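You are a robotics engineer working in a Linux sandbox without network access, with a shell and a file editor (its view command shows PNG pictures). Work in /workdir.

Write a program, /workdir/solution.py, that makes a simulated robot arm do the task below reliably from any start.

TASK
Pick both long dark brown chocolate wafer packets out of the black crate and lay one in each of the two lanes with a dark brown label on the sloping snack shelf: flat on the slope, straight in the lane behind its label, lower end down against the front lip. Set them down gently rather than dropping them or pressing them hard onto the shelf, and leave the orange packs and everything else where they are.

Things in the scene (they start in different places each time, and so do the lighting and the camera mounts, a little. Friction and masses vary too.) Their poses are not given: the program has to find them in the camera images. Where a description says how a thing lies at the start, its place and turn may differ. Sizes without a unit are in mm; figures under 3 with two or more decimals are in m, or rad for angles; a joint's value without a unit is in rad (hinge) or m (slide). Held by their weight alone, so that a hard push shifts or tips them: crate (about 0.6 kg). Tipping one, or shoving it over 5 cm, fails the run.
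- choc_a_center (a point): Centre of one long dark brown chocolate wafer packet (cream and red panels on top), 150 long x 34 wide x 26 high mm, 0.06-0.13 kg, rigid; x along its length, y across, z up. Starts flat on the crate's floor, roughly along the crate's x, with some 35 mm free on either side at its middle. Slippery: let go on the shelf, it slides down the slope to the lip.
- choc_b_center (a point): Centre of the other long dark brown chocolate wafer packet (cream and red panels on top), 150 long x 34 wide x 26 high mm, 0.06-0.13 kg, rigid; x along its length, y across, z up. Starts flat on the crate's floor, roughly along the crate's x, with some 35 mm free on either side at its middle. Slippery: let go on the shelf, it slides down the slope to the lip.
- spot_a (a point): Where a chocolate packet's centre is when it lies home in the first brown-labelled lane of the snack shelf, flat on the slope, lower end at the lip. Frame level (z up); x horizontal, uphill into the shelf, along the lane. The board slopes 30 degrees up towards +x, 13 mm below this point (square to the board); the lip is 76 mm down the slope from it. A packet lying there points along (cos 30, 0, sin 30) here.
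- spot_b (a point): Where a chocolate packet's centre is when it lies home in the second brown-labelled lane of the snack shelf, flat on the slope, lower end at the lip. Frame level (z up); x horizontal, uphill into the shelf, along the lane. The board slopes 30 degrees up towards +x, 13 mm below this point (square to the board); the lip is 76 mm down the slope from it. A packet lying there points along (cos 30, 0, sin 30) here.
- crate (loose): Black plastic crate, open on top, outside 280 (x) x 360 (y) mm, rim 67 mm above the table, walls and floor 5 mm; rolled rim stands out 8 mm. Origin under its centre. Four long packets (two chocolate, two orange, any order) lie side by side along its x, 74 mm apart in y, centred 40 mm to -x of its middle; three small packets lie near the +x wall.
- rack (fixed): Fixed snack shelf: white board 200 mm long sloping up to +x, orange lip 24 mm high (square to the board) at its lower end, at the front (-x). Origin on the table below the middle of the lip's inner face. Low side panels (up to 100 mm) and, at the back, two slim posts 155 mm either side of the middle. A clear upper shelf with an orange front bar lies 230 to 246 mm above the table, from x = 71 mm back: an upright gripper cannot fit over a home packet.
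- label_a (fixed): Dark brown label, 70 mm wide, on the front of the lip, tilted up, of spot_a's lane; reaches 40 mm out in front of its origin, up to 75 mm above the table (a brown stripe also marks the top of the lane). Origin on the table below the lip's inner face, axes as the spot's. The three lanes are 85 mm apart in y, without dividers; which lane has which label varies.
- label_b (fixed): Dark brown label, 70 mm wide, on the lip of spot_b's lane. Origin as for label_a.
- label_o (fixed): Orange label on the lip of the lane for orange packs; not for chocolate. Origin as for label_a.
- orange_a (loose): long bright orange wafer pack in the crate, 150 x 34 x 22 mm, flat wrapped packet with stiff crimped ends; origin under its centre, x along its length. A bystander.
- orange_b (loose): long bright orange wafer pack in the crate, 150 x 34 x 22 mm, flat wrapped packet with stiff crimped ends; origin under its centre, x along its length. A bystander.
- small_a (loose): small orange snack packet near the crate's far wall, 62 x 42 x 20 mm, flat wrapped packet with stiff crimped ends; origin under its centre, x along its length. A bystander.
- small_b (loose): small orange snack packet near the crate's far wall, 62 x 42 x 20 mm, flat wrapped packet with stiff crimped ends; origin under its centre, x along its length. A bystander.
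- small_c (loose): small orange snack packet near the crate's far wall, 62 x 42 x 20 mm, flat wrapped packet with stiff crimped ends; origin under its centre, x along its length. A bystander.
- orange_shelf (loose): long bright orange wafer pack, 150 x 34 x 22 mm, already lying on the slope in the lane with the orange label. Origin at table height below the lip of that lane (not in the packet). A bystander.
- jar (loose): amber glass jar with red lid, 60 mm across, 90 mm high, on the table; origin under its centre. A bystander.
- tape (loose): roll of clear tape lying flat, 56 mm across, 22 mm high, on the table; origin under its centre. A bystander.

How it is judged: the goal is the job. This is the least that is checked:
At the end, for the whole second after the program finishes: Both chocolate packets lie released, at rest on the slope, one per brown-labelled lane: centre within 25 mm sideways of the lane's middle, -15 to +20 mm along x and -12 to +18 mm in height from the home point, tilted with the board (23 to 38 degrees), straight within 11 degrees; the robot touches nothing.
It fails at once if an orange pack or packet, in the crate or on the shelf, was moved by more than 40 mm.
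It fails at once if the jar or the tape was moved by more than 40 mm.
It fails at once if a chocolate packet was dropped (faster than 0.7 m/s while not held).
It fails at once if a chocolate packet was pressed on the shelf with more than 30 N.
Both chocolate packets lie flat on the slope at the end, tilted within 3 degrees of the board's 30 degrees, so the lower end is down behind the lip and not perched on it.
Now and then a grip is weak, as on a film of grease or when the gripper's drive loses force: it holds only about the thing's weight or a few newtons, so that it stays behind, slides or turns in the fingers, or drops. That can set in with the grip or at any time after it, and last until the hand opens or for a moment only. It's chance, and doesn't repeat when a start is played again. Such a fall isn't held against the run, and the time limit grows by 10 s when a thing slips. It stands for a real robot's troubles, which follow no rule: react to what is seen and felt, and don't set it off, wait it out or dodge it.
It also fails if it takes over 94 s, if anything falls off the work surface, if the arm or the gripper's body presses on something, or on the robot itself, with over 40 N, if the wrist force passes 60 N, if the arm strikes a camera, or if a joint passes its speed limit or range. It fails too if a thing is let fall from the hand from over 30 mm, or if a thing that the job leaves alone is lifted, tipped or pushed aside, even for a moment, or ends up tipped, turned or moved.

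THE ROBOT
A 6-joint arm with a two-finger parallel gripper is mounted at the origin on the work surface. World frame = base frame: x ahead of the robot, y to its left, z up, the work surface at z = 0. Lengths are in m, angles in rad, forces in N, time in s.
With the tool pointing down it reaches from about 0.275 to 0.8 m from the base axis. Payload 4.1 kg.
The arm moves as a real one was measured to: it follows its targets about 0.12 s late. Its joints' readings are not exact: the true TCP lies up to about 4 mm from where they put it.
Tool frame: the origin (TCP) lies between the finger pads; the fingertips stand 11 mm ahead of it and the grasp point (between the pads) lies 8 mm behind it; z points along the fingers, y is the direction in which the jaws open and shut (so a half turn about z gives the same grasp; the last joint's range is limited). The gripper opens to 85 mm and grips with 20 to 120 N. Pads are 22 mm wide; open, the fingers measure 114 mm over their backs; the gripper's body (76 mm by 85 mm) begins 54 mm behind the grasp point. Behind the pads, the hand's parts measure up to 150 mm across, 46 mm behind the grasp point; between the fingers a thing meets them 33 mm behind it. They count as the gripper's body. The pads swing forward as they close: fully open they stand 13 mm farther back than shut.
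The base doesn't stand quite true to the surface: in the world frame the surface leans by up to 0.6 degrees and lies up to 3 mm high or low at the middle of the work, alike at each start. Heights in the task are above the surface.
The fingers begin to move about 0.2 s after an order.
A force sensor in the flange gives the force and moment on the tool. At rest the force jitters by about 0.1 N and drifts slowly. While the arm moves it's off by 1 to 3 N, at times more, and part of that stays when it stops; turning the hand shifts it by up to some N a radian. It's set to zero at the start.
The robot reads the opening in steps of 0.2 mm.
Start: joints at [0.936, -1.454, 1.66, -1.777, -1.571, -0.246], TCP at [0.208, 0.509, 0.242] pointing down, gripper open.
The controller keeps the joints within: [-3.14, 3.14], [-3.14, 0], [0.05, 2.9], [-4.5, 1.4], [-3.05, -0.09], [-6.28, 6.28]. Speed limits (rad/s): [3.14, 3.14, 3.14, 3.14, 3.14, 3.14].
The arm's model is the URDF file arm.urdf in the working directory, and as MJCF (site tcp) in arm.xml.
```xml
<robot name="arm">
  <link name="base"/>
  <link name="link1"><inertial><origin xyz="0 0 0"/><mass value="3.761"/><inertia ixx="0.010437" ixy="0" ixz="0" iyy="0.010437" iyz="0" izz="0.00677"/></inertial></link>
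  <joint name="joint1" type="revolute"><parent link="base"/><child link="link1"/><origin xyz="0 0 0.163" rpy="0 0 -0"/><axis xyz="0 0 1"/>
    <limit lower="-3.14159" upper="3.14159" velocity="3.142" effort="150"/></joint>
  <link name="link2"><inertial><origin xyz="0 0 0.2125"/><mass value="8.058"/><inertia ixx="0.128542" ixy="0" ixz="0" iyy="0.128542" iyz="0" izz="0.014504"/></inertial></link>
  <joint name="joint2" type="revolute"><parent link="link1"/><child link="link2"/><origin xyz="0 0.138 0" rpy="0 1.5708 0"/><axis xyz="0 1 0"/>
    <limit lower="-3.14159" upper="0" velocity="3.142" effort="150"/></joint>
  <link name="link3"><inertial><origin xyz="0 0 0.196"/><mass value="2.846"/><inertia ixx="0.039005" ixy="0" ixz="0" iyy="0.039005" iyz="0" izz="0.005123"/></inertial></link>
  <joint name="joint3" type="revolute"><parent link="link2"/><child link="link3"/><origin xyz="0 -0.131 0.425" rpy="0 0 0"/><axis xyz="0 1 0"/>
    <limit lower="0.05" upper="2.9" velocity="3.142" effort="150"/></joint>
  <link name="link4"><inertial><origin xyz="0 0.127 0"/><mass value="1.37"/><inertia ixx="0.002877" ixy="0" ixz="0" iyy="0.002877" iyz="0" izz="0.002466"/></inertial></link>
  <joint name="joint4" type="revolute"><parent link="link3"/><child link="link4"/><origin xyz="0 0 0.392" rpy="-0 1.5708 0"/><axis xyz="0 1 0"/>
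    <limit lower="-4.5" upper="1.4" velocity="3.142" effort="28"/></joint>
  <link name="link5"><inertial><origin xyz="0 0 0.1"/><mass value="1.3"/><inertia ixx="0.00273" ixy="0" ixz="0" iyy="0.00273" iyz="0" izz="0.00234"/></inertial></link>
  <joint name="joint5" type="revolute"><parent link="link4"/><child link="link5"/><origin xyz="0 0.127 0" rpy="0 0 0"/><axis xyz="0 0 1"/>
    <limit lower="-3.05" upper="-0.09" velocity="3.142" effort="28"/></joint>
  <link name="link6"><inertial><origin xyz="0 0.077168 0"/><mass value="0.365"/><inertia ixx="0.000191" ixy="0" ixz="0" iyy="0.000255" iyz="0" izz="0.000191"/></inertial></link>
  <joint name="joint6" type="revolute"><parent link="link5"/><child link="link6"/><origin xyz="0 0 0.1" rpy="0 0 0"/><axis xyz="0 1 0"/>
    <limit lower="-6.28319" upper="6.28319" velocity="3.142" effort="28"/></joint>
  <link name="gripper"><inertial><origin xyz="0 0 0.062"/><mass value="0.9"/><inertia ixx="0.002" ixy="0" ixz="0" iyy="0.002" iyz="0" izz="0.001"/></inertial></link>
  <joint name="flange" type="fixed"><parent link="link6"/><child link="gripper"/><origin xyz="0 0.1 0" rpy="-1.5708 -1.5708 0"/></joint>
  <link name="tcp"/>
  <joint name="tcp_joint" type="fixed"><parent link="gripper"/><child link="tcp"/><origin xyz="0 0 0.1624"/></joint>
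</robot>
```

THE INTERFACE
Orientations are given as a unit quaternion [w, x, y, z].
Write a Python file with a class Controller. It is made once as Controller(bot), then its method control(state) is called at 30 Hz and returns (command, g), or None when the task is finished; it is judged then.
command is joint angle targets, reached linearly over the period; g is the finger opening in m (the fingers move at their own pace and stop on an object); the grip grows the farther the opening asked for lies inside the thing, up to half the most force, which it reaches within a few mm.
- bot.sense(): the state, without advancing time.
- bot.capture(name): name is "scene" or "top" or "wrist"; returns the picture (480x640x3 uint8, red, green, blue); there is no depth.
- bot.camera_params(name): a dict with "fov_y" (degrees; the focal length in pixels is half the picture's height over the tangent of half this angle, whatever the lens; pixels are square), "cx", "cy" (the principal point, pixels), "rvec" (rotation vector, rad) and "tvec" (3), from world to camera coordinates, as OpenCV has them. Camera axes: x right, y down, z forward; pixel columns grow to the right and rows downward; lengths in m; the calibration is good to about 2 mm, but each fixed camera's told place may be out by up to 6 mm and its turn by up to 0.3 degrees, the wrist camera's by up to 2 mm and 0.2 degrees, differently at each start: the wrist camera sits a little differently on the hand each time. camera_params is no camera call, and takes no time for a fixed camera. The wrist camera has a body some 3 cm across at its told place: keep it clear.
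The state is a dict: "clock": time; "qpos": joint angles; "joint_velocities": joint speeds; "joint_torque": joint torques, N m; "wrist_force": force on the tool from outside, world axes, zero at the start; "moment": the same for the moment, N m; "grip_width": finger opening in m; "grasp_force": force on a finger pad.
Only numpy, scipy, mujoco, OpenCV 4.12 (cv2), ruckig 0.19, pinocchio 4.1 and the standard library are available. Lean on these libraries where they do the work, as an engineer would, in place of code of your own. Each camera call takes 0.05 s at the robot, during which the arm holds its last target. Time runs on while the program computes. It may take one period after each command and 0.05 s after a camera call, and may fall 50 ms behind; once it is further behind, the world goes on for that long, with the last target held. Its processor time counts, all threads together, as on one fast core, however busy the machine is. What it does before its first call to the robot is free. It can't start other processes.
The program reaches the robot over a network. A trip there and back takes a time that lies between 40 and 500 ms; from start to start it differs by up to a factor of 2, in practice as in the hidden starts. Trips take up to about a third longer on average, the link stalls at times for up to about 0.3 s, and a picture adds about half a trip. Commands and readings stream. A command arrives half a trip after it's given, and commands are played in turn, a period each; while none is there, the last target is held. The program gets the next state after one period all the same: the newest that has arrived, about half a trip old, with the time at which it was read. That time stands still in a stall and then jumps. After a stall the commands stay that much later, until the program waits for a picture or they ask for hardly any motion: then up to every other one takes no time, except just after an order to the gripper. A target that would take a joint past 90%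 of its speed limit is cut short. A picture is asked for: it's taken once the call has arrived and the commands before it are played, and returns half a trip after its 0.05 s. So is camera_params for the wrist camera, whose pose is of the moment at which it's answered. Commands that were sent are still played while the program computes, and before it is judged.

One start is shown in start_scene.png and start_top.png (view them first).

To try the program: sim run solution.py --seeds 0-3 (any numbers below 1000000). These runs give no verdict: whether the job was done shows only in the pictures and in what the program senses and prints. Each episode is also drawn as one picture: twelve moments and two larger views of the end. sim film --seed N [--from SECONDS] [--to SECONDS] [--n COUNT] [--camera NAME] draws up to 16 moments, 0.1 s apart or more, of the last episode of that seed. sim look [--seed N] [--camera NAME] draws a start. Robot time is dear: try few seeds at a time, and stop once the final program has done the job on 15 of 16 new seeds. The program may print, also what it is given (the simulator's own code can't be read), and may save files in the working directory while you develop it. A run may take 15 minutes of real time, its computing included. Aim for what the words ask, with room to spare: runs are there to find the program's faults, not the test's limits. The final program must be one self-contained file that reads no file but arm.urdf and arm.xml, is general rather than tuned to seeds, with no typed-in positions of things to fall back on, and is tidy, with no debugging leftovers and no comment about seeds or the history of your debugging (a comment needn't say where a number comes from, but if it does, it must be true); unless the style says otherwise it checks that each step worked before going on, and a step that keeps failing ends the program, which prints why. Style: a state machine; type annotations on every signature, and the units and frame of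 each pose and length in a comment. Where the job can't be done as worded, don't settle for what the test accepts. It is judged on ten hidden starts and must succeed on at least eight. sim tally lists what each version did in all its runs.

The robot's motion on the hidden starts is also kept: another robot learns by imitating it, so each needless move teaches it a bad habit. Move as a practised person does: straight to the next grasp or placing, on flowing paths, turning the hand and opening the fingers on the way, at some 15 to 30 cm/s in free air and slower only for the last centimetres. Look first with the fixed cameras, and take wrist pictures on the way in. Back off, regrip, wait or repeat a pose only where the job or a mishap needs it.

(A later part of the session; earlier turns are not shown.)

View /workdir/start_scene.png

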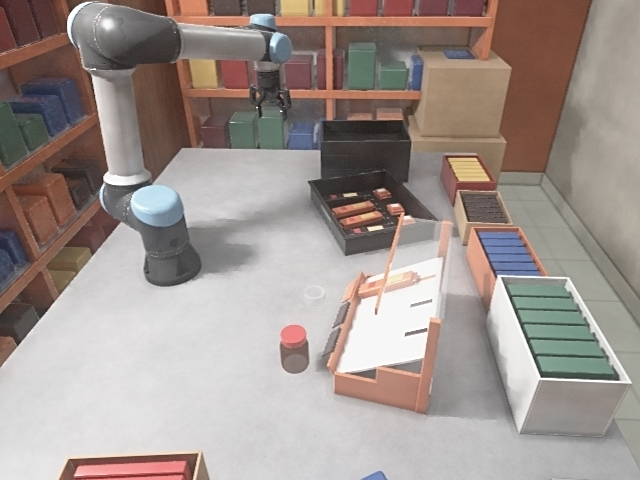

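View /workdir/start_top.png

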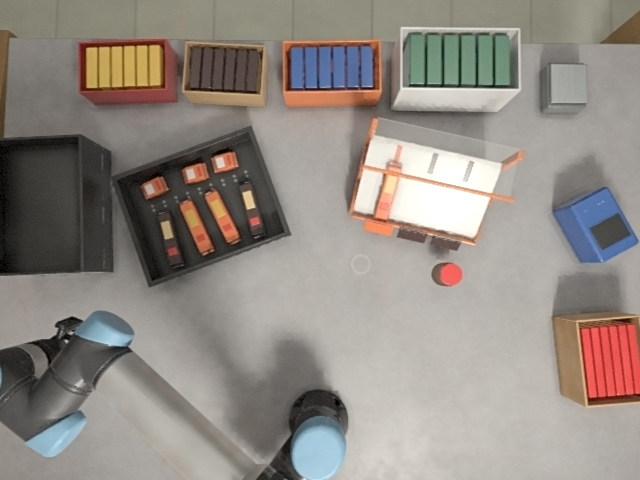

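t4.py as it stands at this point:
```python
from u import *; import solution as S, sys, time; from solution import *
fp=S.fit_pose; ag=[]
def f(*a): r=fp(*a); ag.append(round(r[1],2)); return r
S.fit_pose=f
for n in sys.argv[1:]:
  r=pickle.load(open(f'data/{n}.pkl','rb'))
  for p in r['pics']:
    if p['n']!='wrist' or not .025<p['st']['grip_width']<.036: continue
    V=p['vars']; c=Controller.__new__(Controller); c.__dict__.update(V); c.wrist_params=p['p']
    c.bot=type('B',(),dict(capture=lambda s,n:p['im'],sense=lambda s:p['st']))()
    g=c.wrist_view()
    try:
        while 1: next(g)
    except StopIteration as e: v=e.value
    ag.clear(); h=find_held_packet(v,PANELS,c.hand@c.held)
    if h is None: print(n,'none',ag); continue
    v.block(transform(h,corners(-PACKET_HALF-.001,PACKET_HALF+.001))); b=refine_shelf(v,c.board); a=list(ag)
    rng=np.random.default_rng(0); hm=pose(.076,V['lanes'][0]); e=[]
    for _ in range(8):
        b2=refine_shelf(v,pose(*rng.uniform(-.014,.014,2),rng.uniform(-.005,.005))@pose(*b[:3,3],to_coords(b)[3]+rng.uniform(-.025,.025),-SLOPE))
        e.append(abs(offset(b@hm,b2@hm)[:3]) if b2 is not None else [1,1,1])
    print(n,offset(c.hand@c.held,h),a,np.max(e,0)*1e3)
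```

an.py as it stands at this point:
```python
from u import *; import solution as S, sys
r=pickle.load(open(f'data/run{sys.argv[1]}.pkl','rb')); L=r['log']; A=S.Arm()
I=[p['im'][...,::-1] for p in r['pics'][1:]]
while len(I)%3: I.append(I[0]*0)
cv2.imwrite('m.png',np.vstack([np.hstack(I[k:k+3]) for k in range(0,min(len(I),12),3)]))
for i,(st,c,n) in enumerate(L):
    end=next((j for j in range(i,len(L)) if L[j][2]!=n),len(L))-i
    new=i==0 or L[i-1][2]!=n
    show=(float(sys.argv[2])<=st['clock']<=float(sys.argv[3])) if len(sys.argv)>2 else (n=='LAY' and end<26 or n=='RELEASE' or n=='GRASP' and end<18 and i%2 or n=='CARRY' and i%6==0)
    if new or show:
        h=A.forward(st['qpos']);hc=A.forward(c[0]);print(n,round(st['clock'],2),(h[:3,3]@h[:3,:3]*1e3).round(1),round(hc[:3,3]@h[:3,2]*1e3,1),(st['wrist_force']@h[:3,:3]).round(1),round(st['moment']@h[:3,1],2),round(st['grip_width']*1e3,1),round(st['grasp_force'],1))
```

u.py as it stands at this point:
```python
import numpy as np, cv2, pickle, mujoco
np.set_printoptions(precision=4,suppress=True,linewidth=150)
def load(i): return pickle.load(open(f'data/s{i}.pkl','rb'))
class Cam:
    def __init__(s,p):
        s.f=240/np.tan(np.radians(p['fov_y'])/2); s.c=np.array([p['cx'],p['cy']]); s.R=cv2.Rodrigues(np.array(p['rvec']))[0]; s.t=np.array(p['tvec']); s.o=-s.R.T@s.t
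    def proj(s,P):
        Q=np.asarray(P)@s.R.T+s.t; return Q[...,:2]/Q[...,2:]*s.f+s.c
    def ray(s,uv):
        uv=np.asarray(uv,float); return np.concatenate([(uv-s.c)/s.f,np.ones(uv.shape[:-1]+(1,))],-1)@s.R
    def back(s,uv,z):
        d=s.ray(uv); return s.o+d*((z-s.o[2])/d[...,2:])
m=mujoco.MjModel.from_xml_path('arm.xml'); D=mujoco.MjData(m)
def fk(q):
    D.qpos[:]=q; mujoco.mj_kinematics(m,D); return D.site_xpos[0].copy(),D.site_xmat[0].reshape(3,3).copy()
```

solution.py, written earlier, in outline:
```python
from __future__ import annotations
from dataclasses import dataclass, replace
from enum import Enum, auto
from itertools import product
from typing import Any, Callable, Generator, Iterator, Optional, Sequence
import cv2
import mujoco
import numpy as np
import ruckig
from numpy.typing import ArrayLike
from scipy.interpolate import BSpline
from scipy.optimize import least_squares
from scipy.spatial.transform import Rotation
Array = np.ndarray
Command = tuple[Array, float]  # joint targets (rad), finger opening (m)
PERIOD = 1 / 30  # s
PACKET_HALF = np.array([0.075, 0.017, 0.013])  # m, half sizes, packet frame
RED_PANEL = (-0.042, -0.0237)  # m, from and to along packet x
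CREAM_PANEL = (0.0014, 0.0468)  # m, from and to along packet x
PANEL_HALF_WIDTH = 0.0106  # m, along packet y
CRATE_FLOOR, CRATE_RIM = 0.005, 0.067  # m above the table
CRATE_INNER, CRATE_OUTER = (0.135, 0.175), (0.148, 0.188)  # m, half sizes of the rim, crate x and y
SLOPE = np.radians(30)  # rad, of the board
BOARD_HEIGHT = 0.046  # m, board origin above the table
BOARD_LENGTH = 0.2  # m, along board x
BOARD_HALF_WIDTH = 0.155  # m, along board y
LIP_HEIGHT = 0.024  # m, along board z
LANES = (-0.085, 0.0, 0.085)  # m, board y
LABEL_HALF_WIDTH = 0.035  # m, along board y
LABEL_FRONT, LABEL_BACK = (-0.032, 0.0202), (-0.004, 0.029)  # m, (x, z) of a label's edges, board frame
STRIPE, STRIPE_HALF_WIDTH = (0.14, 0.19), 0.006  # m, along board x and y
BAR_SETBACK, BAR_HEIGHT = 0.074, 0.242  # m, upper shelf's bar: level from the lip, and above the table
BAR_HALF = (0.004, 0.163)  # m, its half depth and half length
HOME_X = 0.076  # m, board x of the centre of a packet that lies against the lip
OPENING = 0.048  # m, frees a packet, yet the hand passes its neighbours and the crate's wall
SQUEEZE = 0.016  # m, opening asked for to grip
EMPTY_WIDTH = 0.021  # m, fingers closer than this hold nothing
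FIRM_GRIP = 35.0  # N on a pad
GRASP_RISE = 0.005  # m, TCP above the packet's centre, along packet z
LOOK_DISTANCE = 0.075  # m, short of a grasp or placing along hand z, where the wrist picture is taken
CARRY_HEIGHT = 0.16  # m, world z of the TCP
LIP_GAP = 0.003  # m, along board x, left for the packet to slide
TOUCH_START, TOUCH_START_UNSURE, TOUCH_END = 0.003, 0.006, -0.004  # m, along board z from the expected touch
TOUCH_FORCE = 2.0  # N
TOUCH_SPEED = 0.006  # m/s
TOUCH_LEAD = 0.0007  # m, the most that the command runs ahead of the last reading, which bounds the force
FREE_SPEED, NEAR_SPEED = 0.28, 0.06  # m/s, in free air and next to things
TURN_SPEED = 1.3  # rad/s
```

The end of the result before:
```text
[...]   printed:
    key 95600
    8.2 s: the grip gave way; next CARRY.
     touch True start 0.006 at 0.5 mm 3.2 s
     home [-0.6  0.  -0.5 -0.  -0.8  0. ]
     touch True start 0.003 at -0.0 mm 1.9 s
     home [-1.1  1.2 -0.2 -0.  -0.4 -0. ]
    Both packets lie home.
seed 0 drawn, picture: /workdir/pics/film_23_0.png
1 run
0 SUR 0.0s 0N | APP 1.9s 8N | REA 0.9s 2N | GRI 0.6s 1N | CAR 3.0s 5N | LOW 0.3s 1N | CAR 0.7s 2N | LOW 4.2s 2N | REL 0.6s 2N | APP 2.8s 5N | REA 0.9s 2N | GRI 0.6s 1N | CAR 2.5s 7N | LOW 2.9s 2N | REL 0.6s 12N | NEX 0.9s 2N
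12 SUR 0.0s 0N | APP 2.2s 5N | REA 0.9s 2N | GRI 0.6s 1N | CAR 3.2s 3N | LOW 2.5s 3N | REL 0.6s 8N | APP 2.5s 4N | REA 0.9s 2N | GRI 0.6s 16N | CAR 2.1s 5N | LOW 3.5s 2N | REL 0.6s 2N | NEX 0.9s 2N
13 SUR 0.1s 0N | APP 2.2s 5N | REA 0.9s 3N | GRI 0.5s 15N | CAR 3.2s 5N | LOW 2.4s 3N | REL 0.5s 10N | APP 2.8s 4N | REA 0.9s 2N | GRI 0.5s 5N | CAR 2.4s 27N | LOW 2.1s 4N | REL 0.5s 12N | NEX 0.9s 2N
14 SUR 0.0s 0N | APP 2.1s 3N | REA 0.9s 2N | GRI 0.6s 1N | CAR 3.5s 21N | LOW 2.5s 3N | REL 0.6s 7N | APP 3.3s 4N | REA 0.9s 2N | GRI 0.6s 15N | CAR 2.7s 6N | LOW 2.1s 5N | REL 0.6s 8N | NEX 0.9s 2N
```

```bash
cd /workdir; OMP_NUM_THREADS=1 python t4.py run0 run12 run13 run14; python an.py 0 7.2 9.6 | awk 'NR%2==0' | cut -c1-90; python - <<'E'
from u import *; from solution import *
r=pickle.load(open('data/run13.pkl','rb'))
T=pose_grid(yaw=span(np.pi,121))@pose(.033,0,-.013)
for p in r['pics'][:4]:
  if p['n']=='wrist': continue
  v=View(p['im'],p['p'],camera_pose(p['p'])); print(p['n'],[to_coords(q.pose)[[0,1,3]] for q in find_packets(v)])
  for px in red_spots(v):
    g,s=best_pose(v,PANELS,pose(*v.locate(px,.031))@T,.003)
    if s>.3: print('  ',px,round(s,2),wrapped_in_orange(v,g),fit_pose(v,PANELS,g,(0.005, 0.005, 0.004, 0.003, 0.003, 0.05))[1])
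E
```

```text
run0 [ 0.0009  0.0012 -0.0005  0.0001 -0.0187 -0.    ] [0.85, 0.86, 0.86] [0.0109 0.0181 0.0288]
run0 [-0.0015  0.0012 -0.0043 -0.0009 -0.0106 -0.0001] [1.0, 0.83, 0.83] [0.0162 0.0356 0.0902]
run0 [ 0.0007  0.0012  0.0002 -0.     -0.0151 -0.    ] [1.0, 0.95, 0.95] [0.066  0.0269 0.2479]
run12 [-0.0002  0.0002  0.0002 -0.003   0.0011 -0.0001] [1.0, 0.84, 0.84] [0.0025 0.0076 0.0191]
run12 [-0.0013  0.0003 -0.0055 -0.0031  0.0088 -0.    ] [1.0, 0.77, 0.77] [0.0232 0.0324 0.1497]
run13 [ 0.0007  0.0015 -0.0003 -0.0028 -0.0066 -0.    ] [1.0, 0.89, 0.9] [0.0038 0.0062 0.0088]
run13 [ 0.0005  0.0016 -0.0002 -0.002   0.0008 -0.0001] [1.0, 0.82, 0.79] [0.0118 0.011  0.0584]
run14 [ 0.0005  0.001   0.0003 -0.0005 -0.0199 -0.    ] [1.0, 0.8, 0.79] [0.0385 0.052  0.1285]
run14 [ 0.0004  0.0009 -0.0001 -0.0004 -0.008   0.    ] [1.0, 0.73, 0.79] [0.1412 0.3392 0.9458]
APPROACH 0.15 [-550.    -0.   242.3] 242.3 [-0.1 -0.1 -0.1] 0.0 85.5 0.0
GRIP 3.88 [411.5 507.1  35.6] 26.2 [-6.3 -8.2 -0.3] 0.23 48.1 0.0
CARRY 7.2 [ 570.4  -20.6 -124. ] -127.2 [-8.2 -8.3  0.1] 1.14 32.6 62.8
CARRY 7.27 [ 571.4  -40.2 -128.8] -131.4 [-9.  -7.3 -0.2] 1.16 32.6 62.8
CARRY 7.34 [ 572.5  -62.  -133.2] -135.0 [-5.8 -9.  -1.2] 1.16 32.6 62.8
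CARRY 7.4 [ 573.3  -78.4 -135.9] -137.2 [-7.3 -8.1  1.1] 1.18 32.6 62.8
LOWER 7.47 [ 574.3  -97.5 -138.3] -139.0 [-8.2 -8.4 -0.1] 1.15 32.6 62.8
LOWER 7.54 [ 575.  -110.8 -139.6] -139.9 [-7.7 -8.4 -1. ] 1.16 32.6 62.8
LOWER 8.05 [ 575.8 -127.9 -140.7] -141.8 [-7.7 -7.8 -0.8] 1.17 32.6 62.8
LOWER 8.12 [ 575.8 -127.9 -140.7] -146.0 [-7.8 -8.1 -0.6] 1.19 33.0 48.6
LOWER 8.19 [ 575.8 -127.9 -140.7] -149.5 [-7.3 -8.  -0.2] 1.14 33.9 6.6
CARRY 8.26 [ 575.8 -127.9 -140.7] -149.4 [-7.4 -8.  -0.9] 1.21 32.4 66.5
CARRY 8.32 [ 575.9 -127.9 -140.7] -148.9 [-7.7 -8.  -0.3] 1.18 32.4 66.3
CARRY 8.38 [ 576.  -127.8 -141.5] -147.6 [-8.1 -8.3  0.6] 1.2 32.4 66.3
CARRY 8.45 [ 576.4 -127.6 -144.2] -145.5 [-7.9 -8.4  0.9] 1.14 32.4 66.3
CARRY 8.53 [ 576.8 -127.1 -147.3] -142.3 [-8.3 -8.1 -0.9] 1.18 32.4 66.3
CARRY 8.59 [ 576.9 -126.9 -148.5] -139.0 [-7.9 -8.5 -0.8] 1.18 32.4 66.3
CARRY 8.64 [ 576.9 -126.9 -148.6] -135.9 [-8.1 -8.9 -0.5] 1.18 32.4 66.3
CARRY 8.72 [ 577.  -126.9 -147.6] -134.2 [-7.2 -8.4 -0.7] 1.18 32.4 66.3
CARRY 8.79 [ 577.  -126.9 -145.9] -134.0 [-7.3 -8.5 -1.1] 1.17 32.4 66.3
CARRY 8.85 [ 576.9 -126.9 -143.8] -134.0 [-8.4 -8.3 -1.1] 1.17 32.4 66.3
LOWER 8.93 [ 576.8 -126.8 -140.6] -134.0 [-7.8 -8.8  0. ] 1.15 32.4 66.3
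LOWER 8.97 [ 576.7 -126.6 -138.4] -134.1 [-7.3 -9.5 -0.1] 1.17 32.4 66.3
LOWER 9.45 [ 575.2 -125.4 -133.8] -134.8 [-7.5 -8.5 -0.7] 1.16 32.4 66.3
LOWER 9.56 [ 575.2 -125.4 -133.8] -139.0 [-7.3 -8.2 -0.5] 1.16 32.4 66.3
RELEASE 13.53 [ 578.5 -126.2 -198.4] -198.3 [-8.3 -8.2  1.7] 1.16 32.4 66.6
REACH 17.37 [502.5 340.3 113.7] 89.0 [-8.  -7.4 -0.8] 0.3 48.1 0.0
CARRY 19.23 [488.9 352.9  25. ] 24.8 [-6.9 -8.3  4.4] 0.01 32.6 62.2
RELEASE 25.07 [ 573.8  -41.2 -209.6] -209.6 [-8.4 -8.4  2.7] 1.38 32.6 62.6
top [array([ 0.455 ,  0.1878, -0.051 ]), array([0.4467, 0.3322, 0.1859])]
   [154.4508  72.4127] 0.39 True 0.2708333333333333
   [241.5778 259.9556] 0.95 False 0.8541666666666666
   [188. 264.] 0.78 False 0.7291666666666666
top [array([ 0.455 ,  0.1878, -0.0547]), array([0.4472, 0.3323, 0.1826])]
   [154.4304  72.2658] 0.39 True 0.2708333333333333
   [241.5778 259.9556] 0.95 False 0.8541666666666666
   [188. 264.] 0.79 False 0.7291666666666666
```

```bash
cd /workdir; python - <<'E'
from u import *; from solution import *
r=pickle.load(open('data/run13.pkl','rb'));o=[]
for p in r['pics'][:2]:
  v=View(p['im'],p['p'],camera_pose(p['p'])); b=find_shelf(v); print(to_coords(b),best_pose(v,SHELF_TOP,b[None],.003)[1],brown_lanes(v,b))
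  thin = cv2.morphologyEx(v.image[..., 0] - v.image[..., 2], cv2.MORPH_TOPHAT, np.ones((8, 8)))
  L=cv2.HoughLinesP((thin > 35).astype(np.uint8), 1, np.pi / 360, 50, minLineLength=80, maxLineGap=22);print(L[:,0])
  im=p['im'][...,::-1].copy()
  for q in v.project(transform(b,SHELF_TOP.points)): im[int(q[1]+.5),int(q[0]+.5)]=(255,0,0)
  o.append(cv2.resize(np.hstack([im[130:330,340:580],np.dstack([(thin>35)*255,thin*2,thin*2]).clip(0,255).astype('u1')[130:330,340:580]]),None,fx=3,fy=3,interpolation=0))
cv2.imwrite('z.png',np.vstack(o))
E
```

View /workdir/z.png

```text
[ 0.4427 -0.2135  0.046  -0.2596 -0.5236 -0.    ] 0.42630856464897315 [0.085]
[[383 203 476 225]
 [384 201 474 223]
 [273  46 367  41]
 [383 202 476 224]
 [274  44 362  40]]
[ 0.421  -0.2953  0.046  -0.2605 -0.5236 -0.    ] 0.6511554055223102 [0.0, 0.085]
[[384 200 476 224]
 [384 202 476 225]
 [282  43 367  42]
 [273  46 362  40]
 [395 206 476 226]]
```

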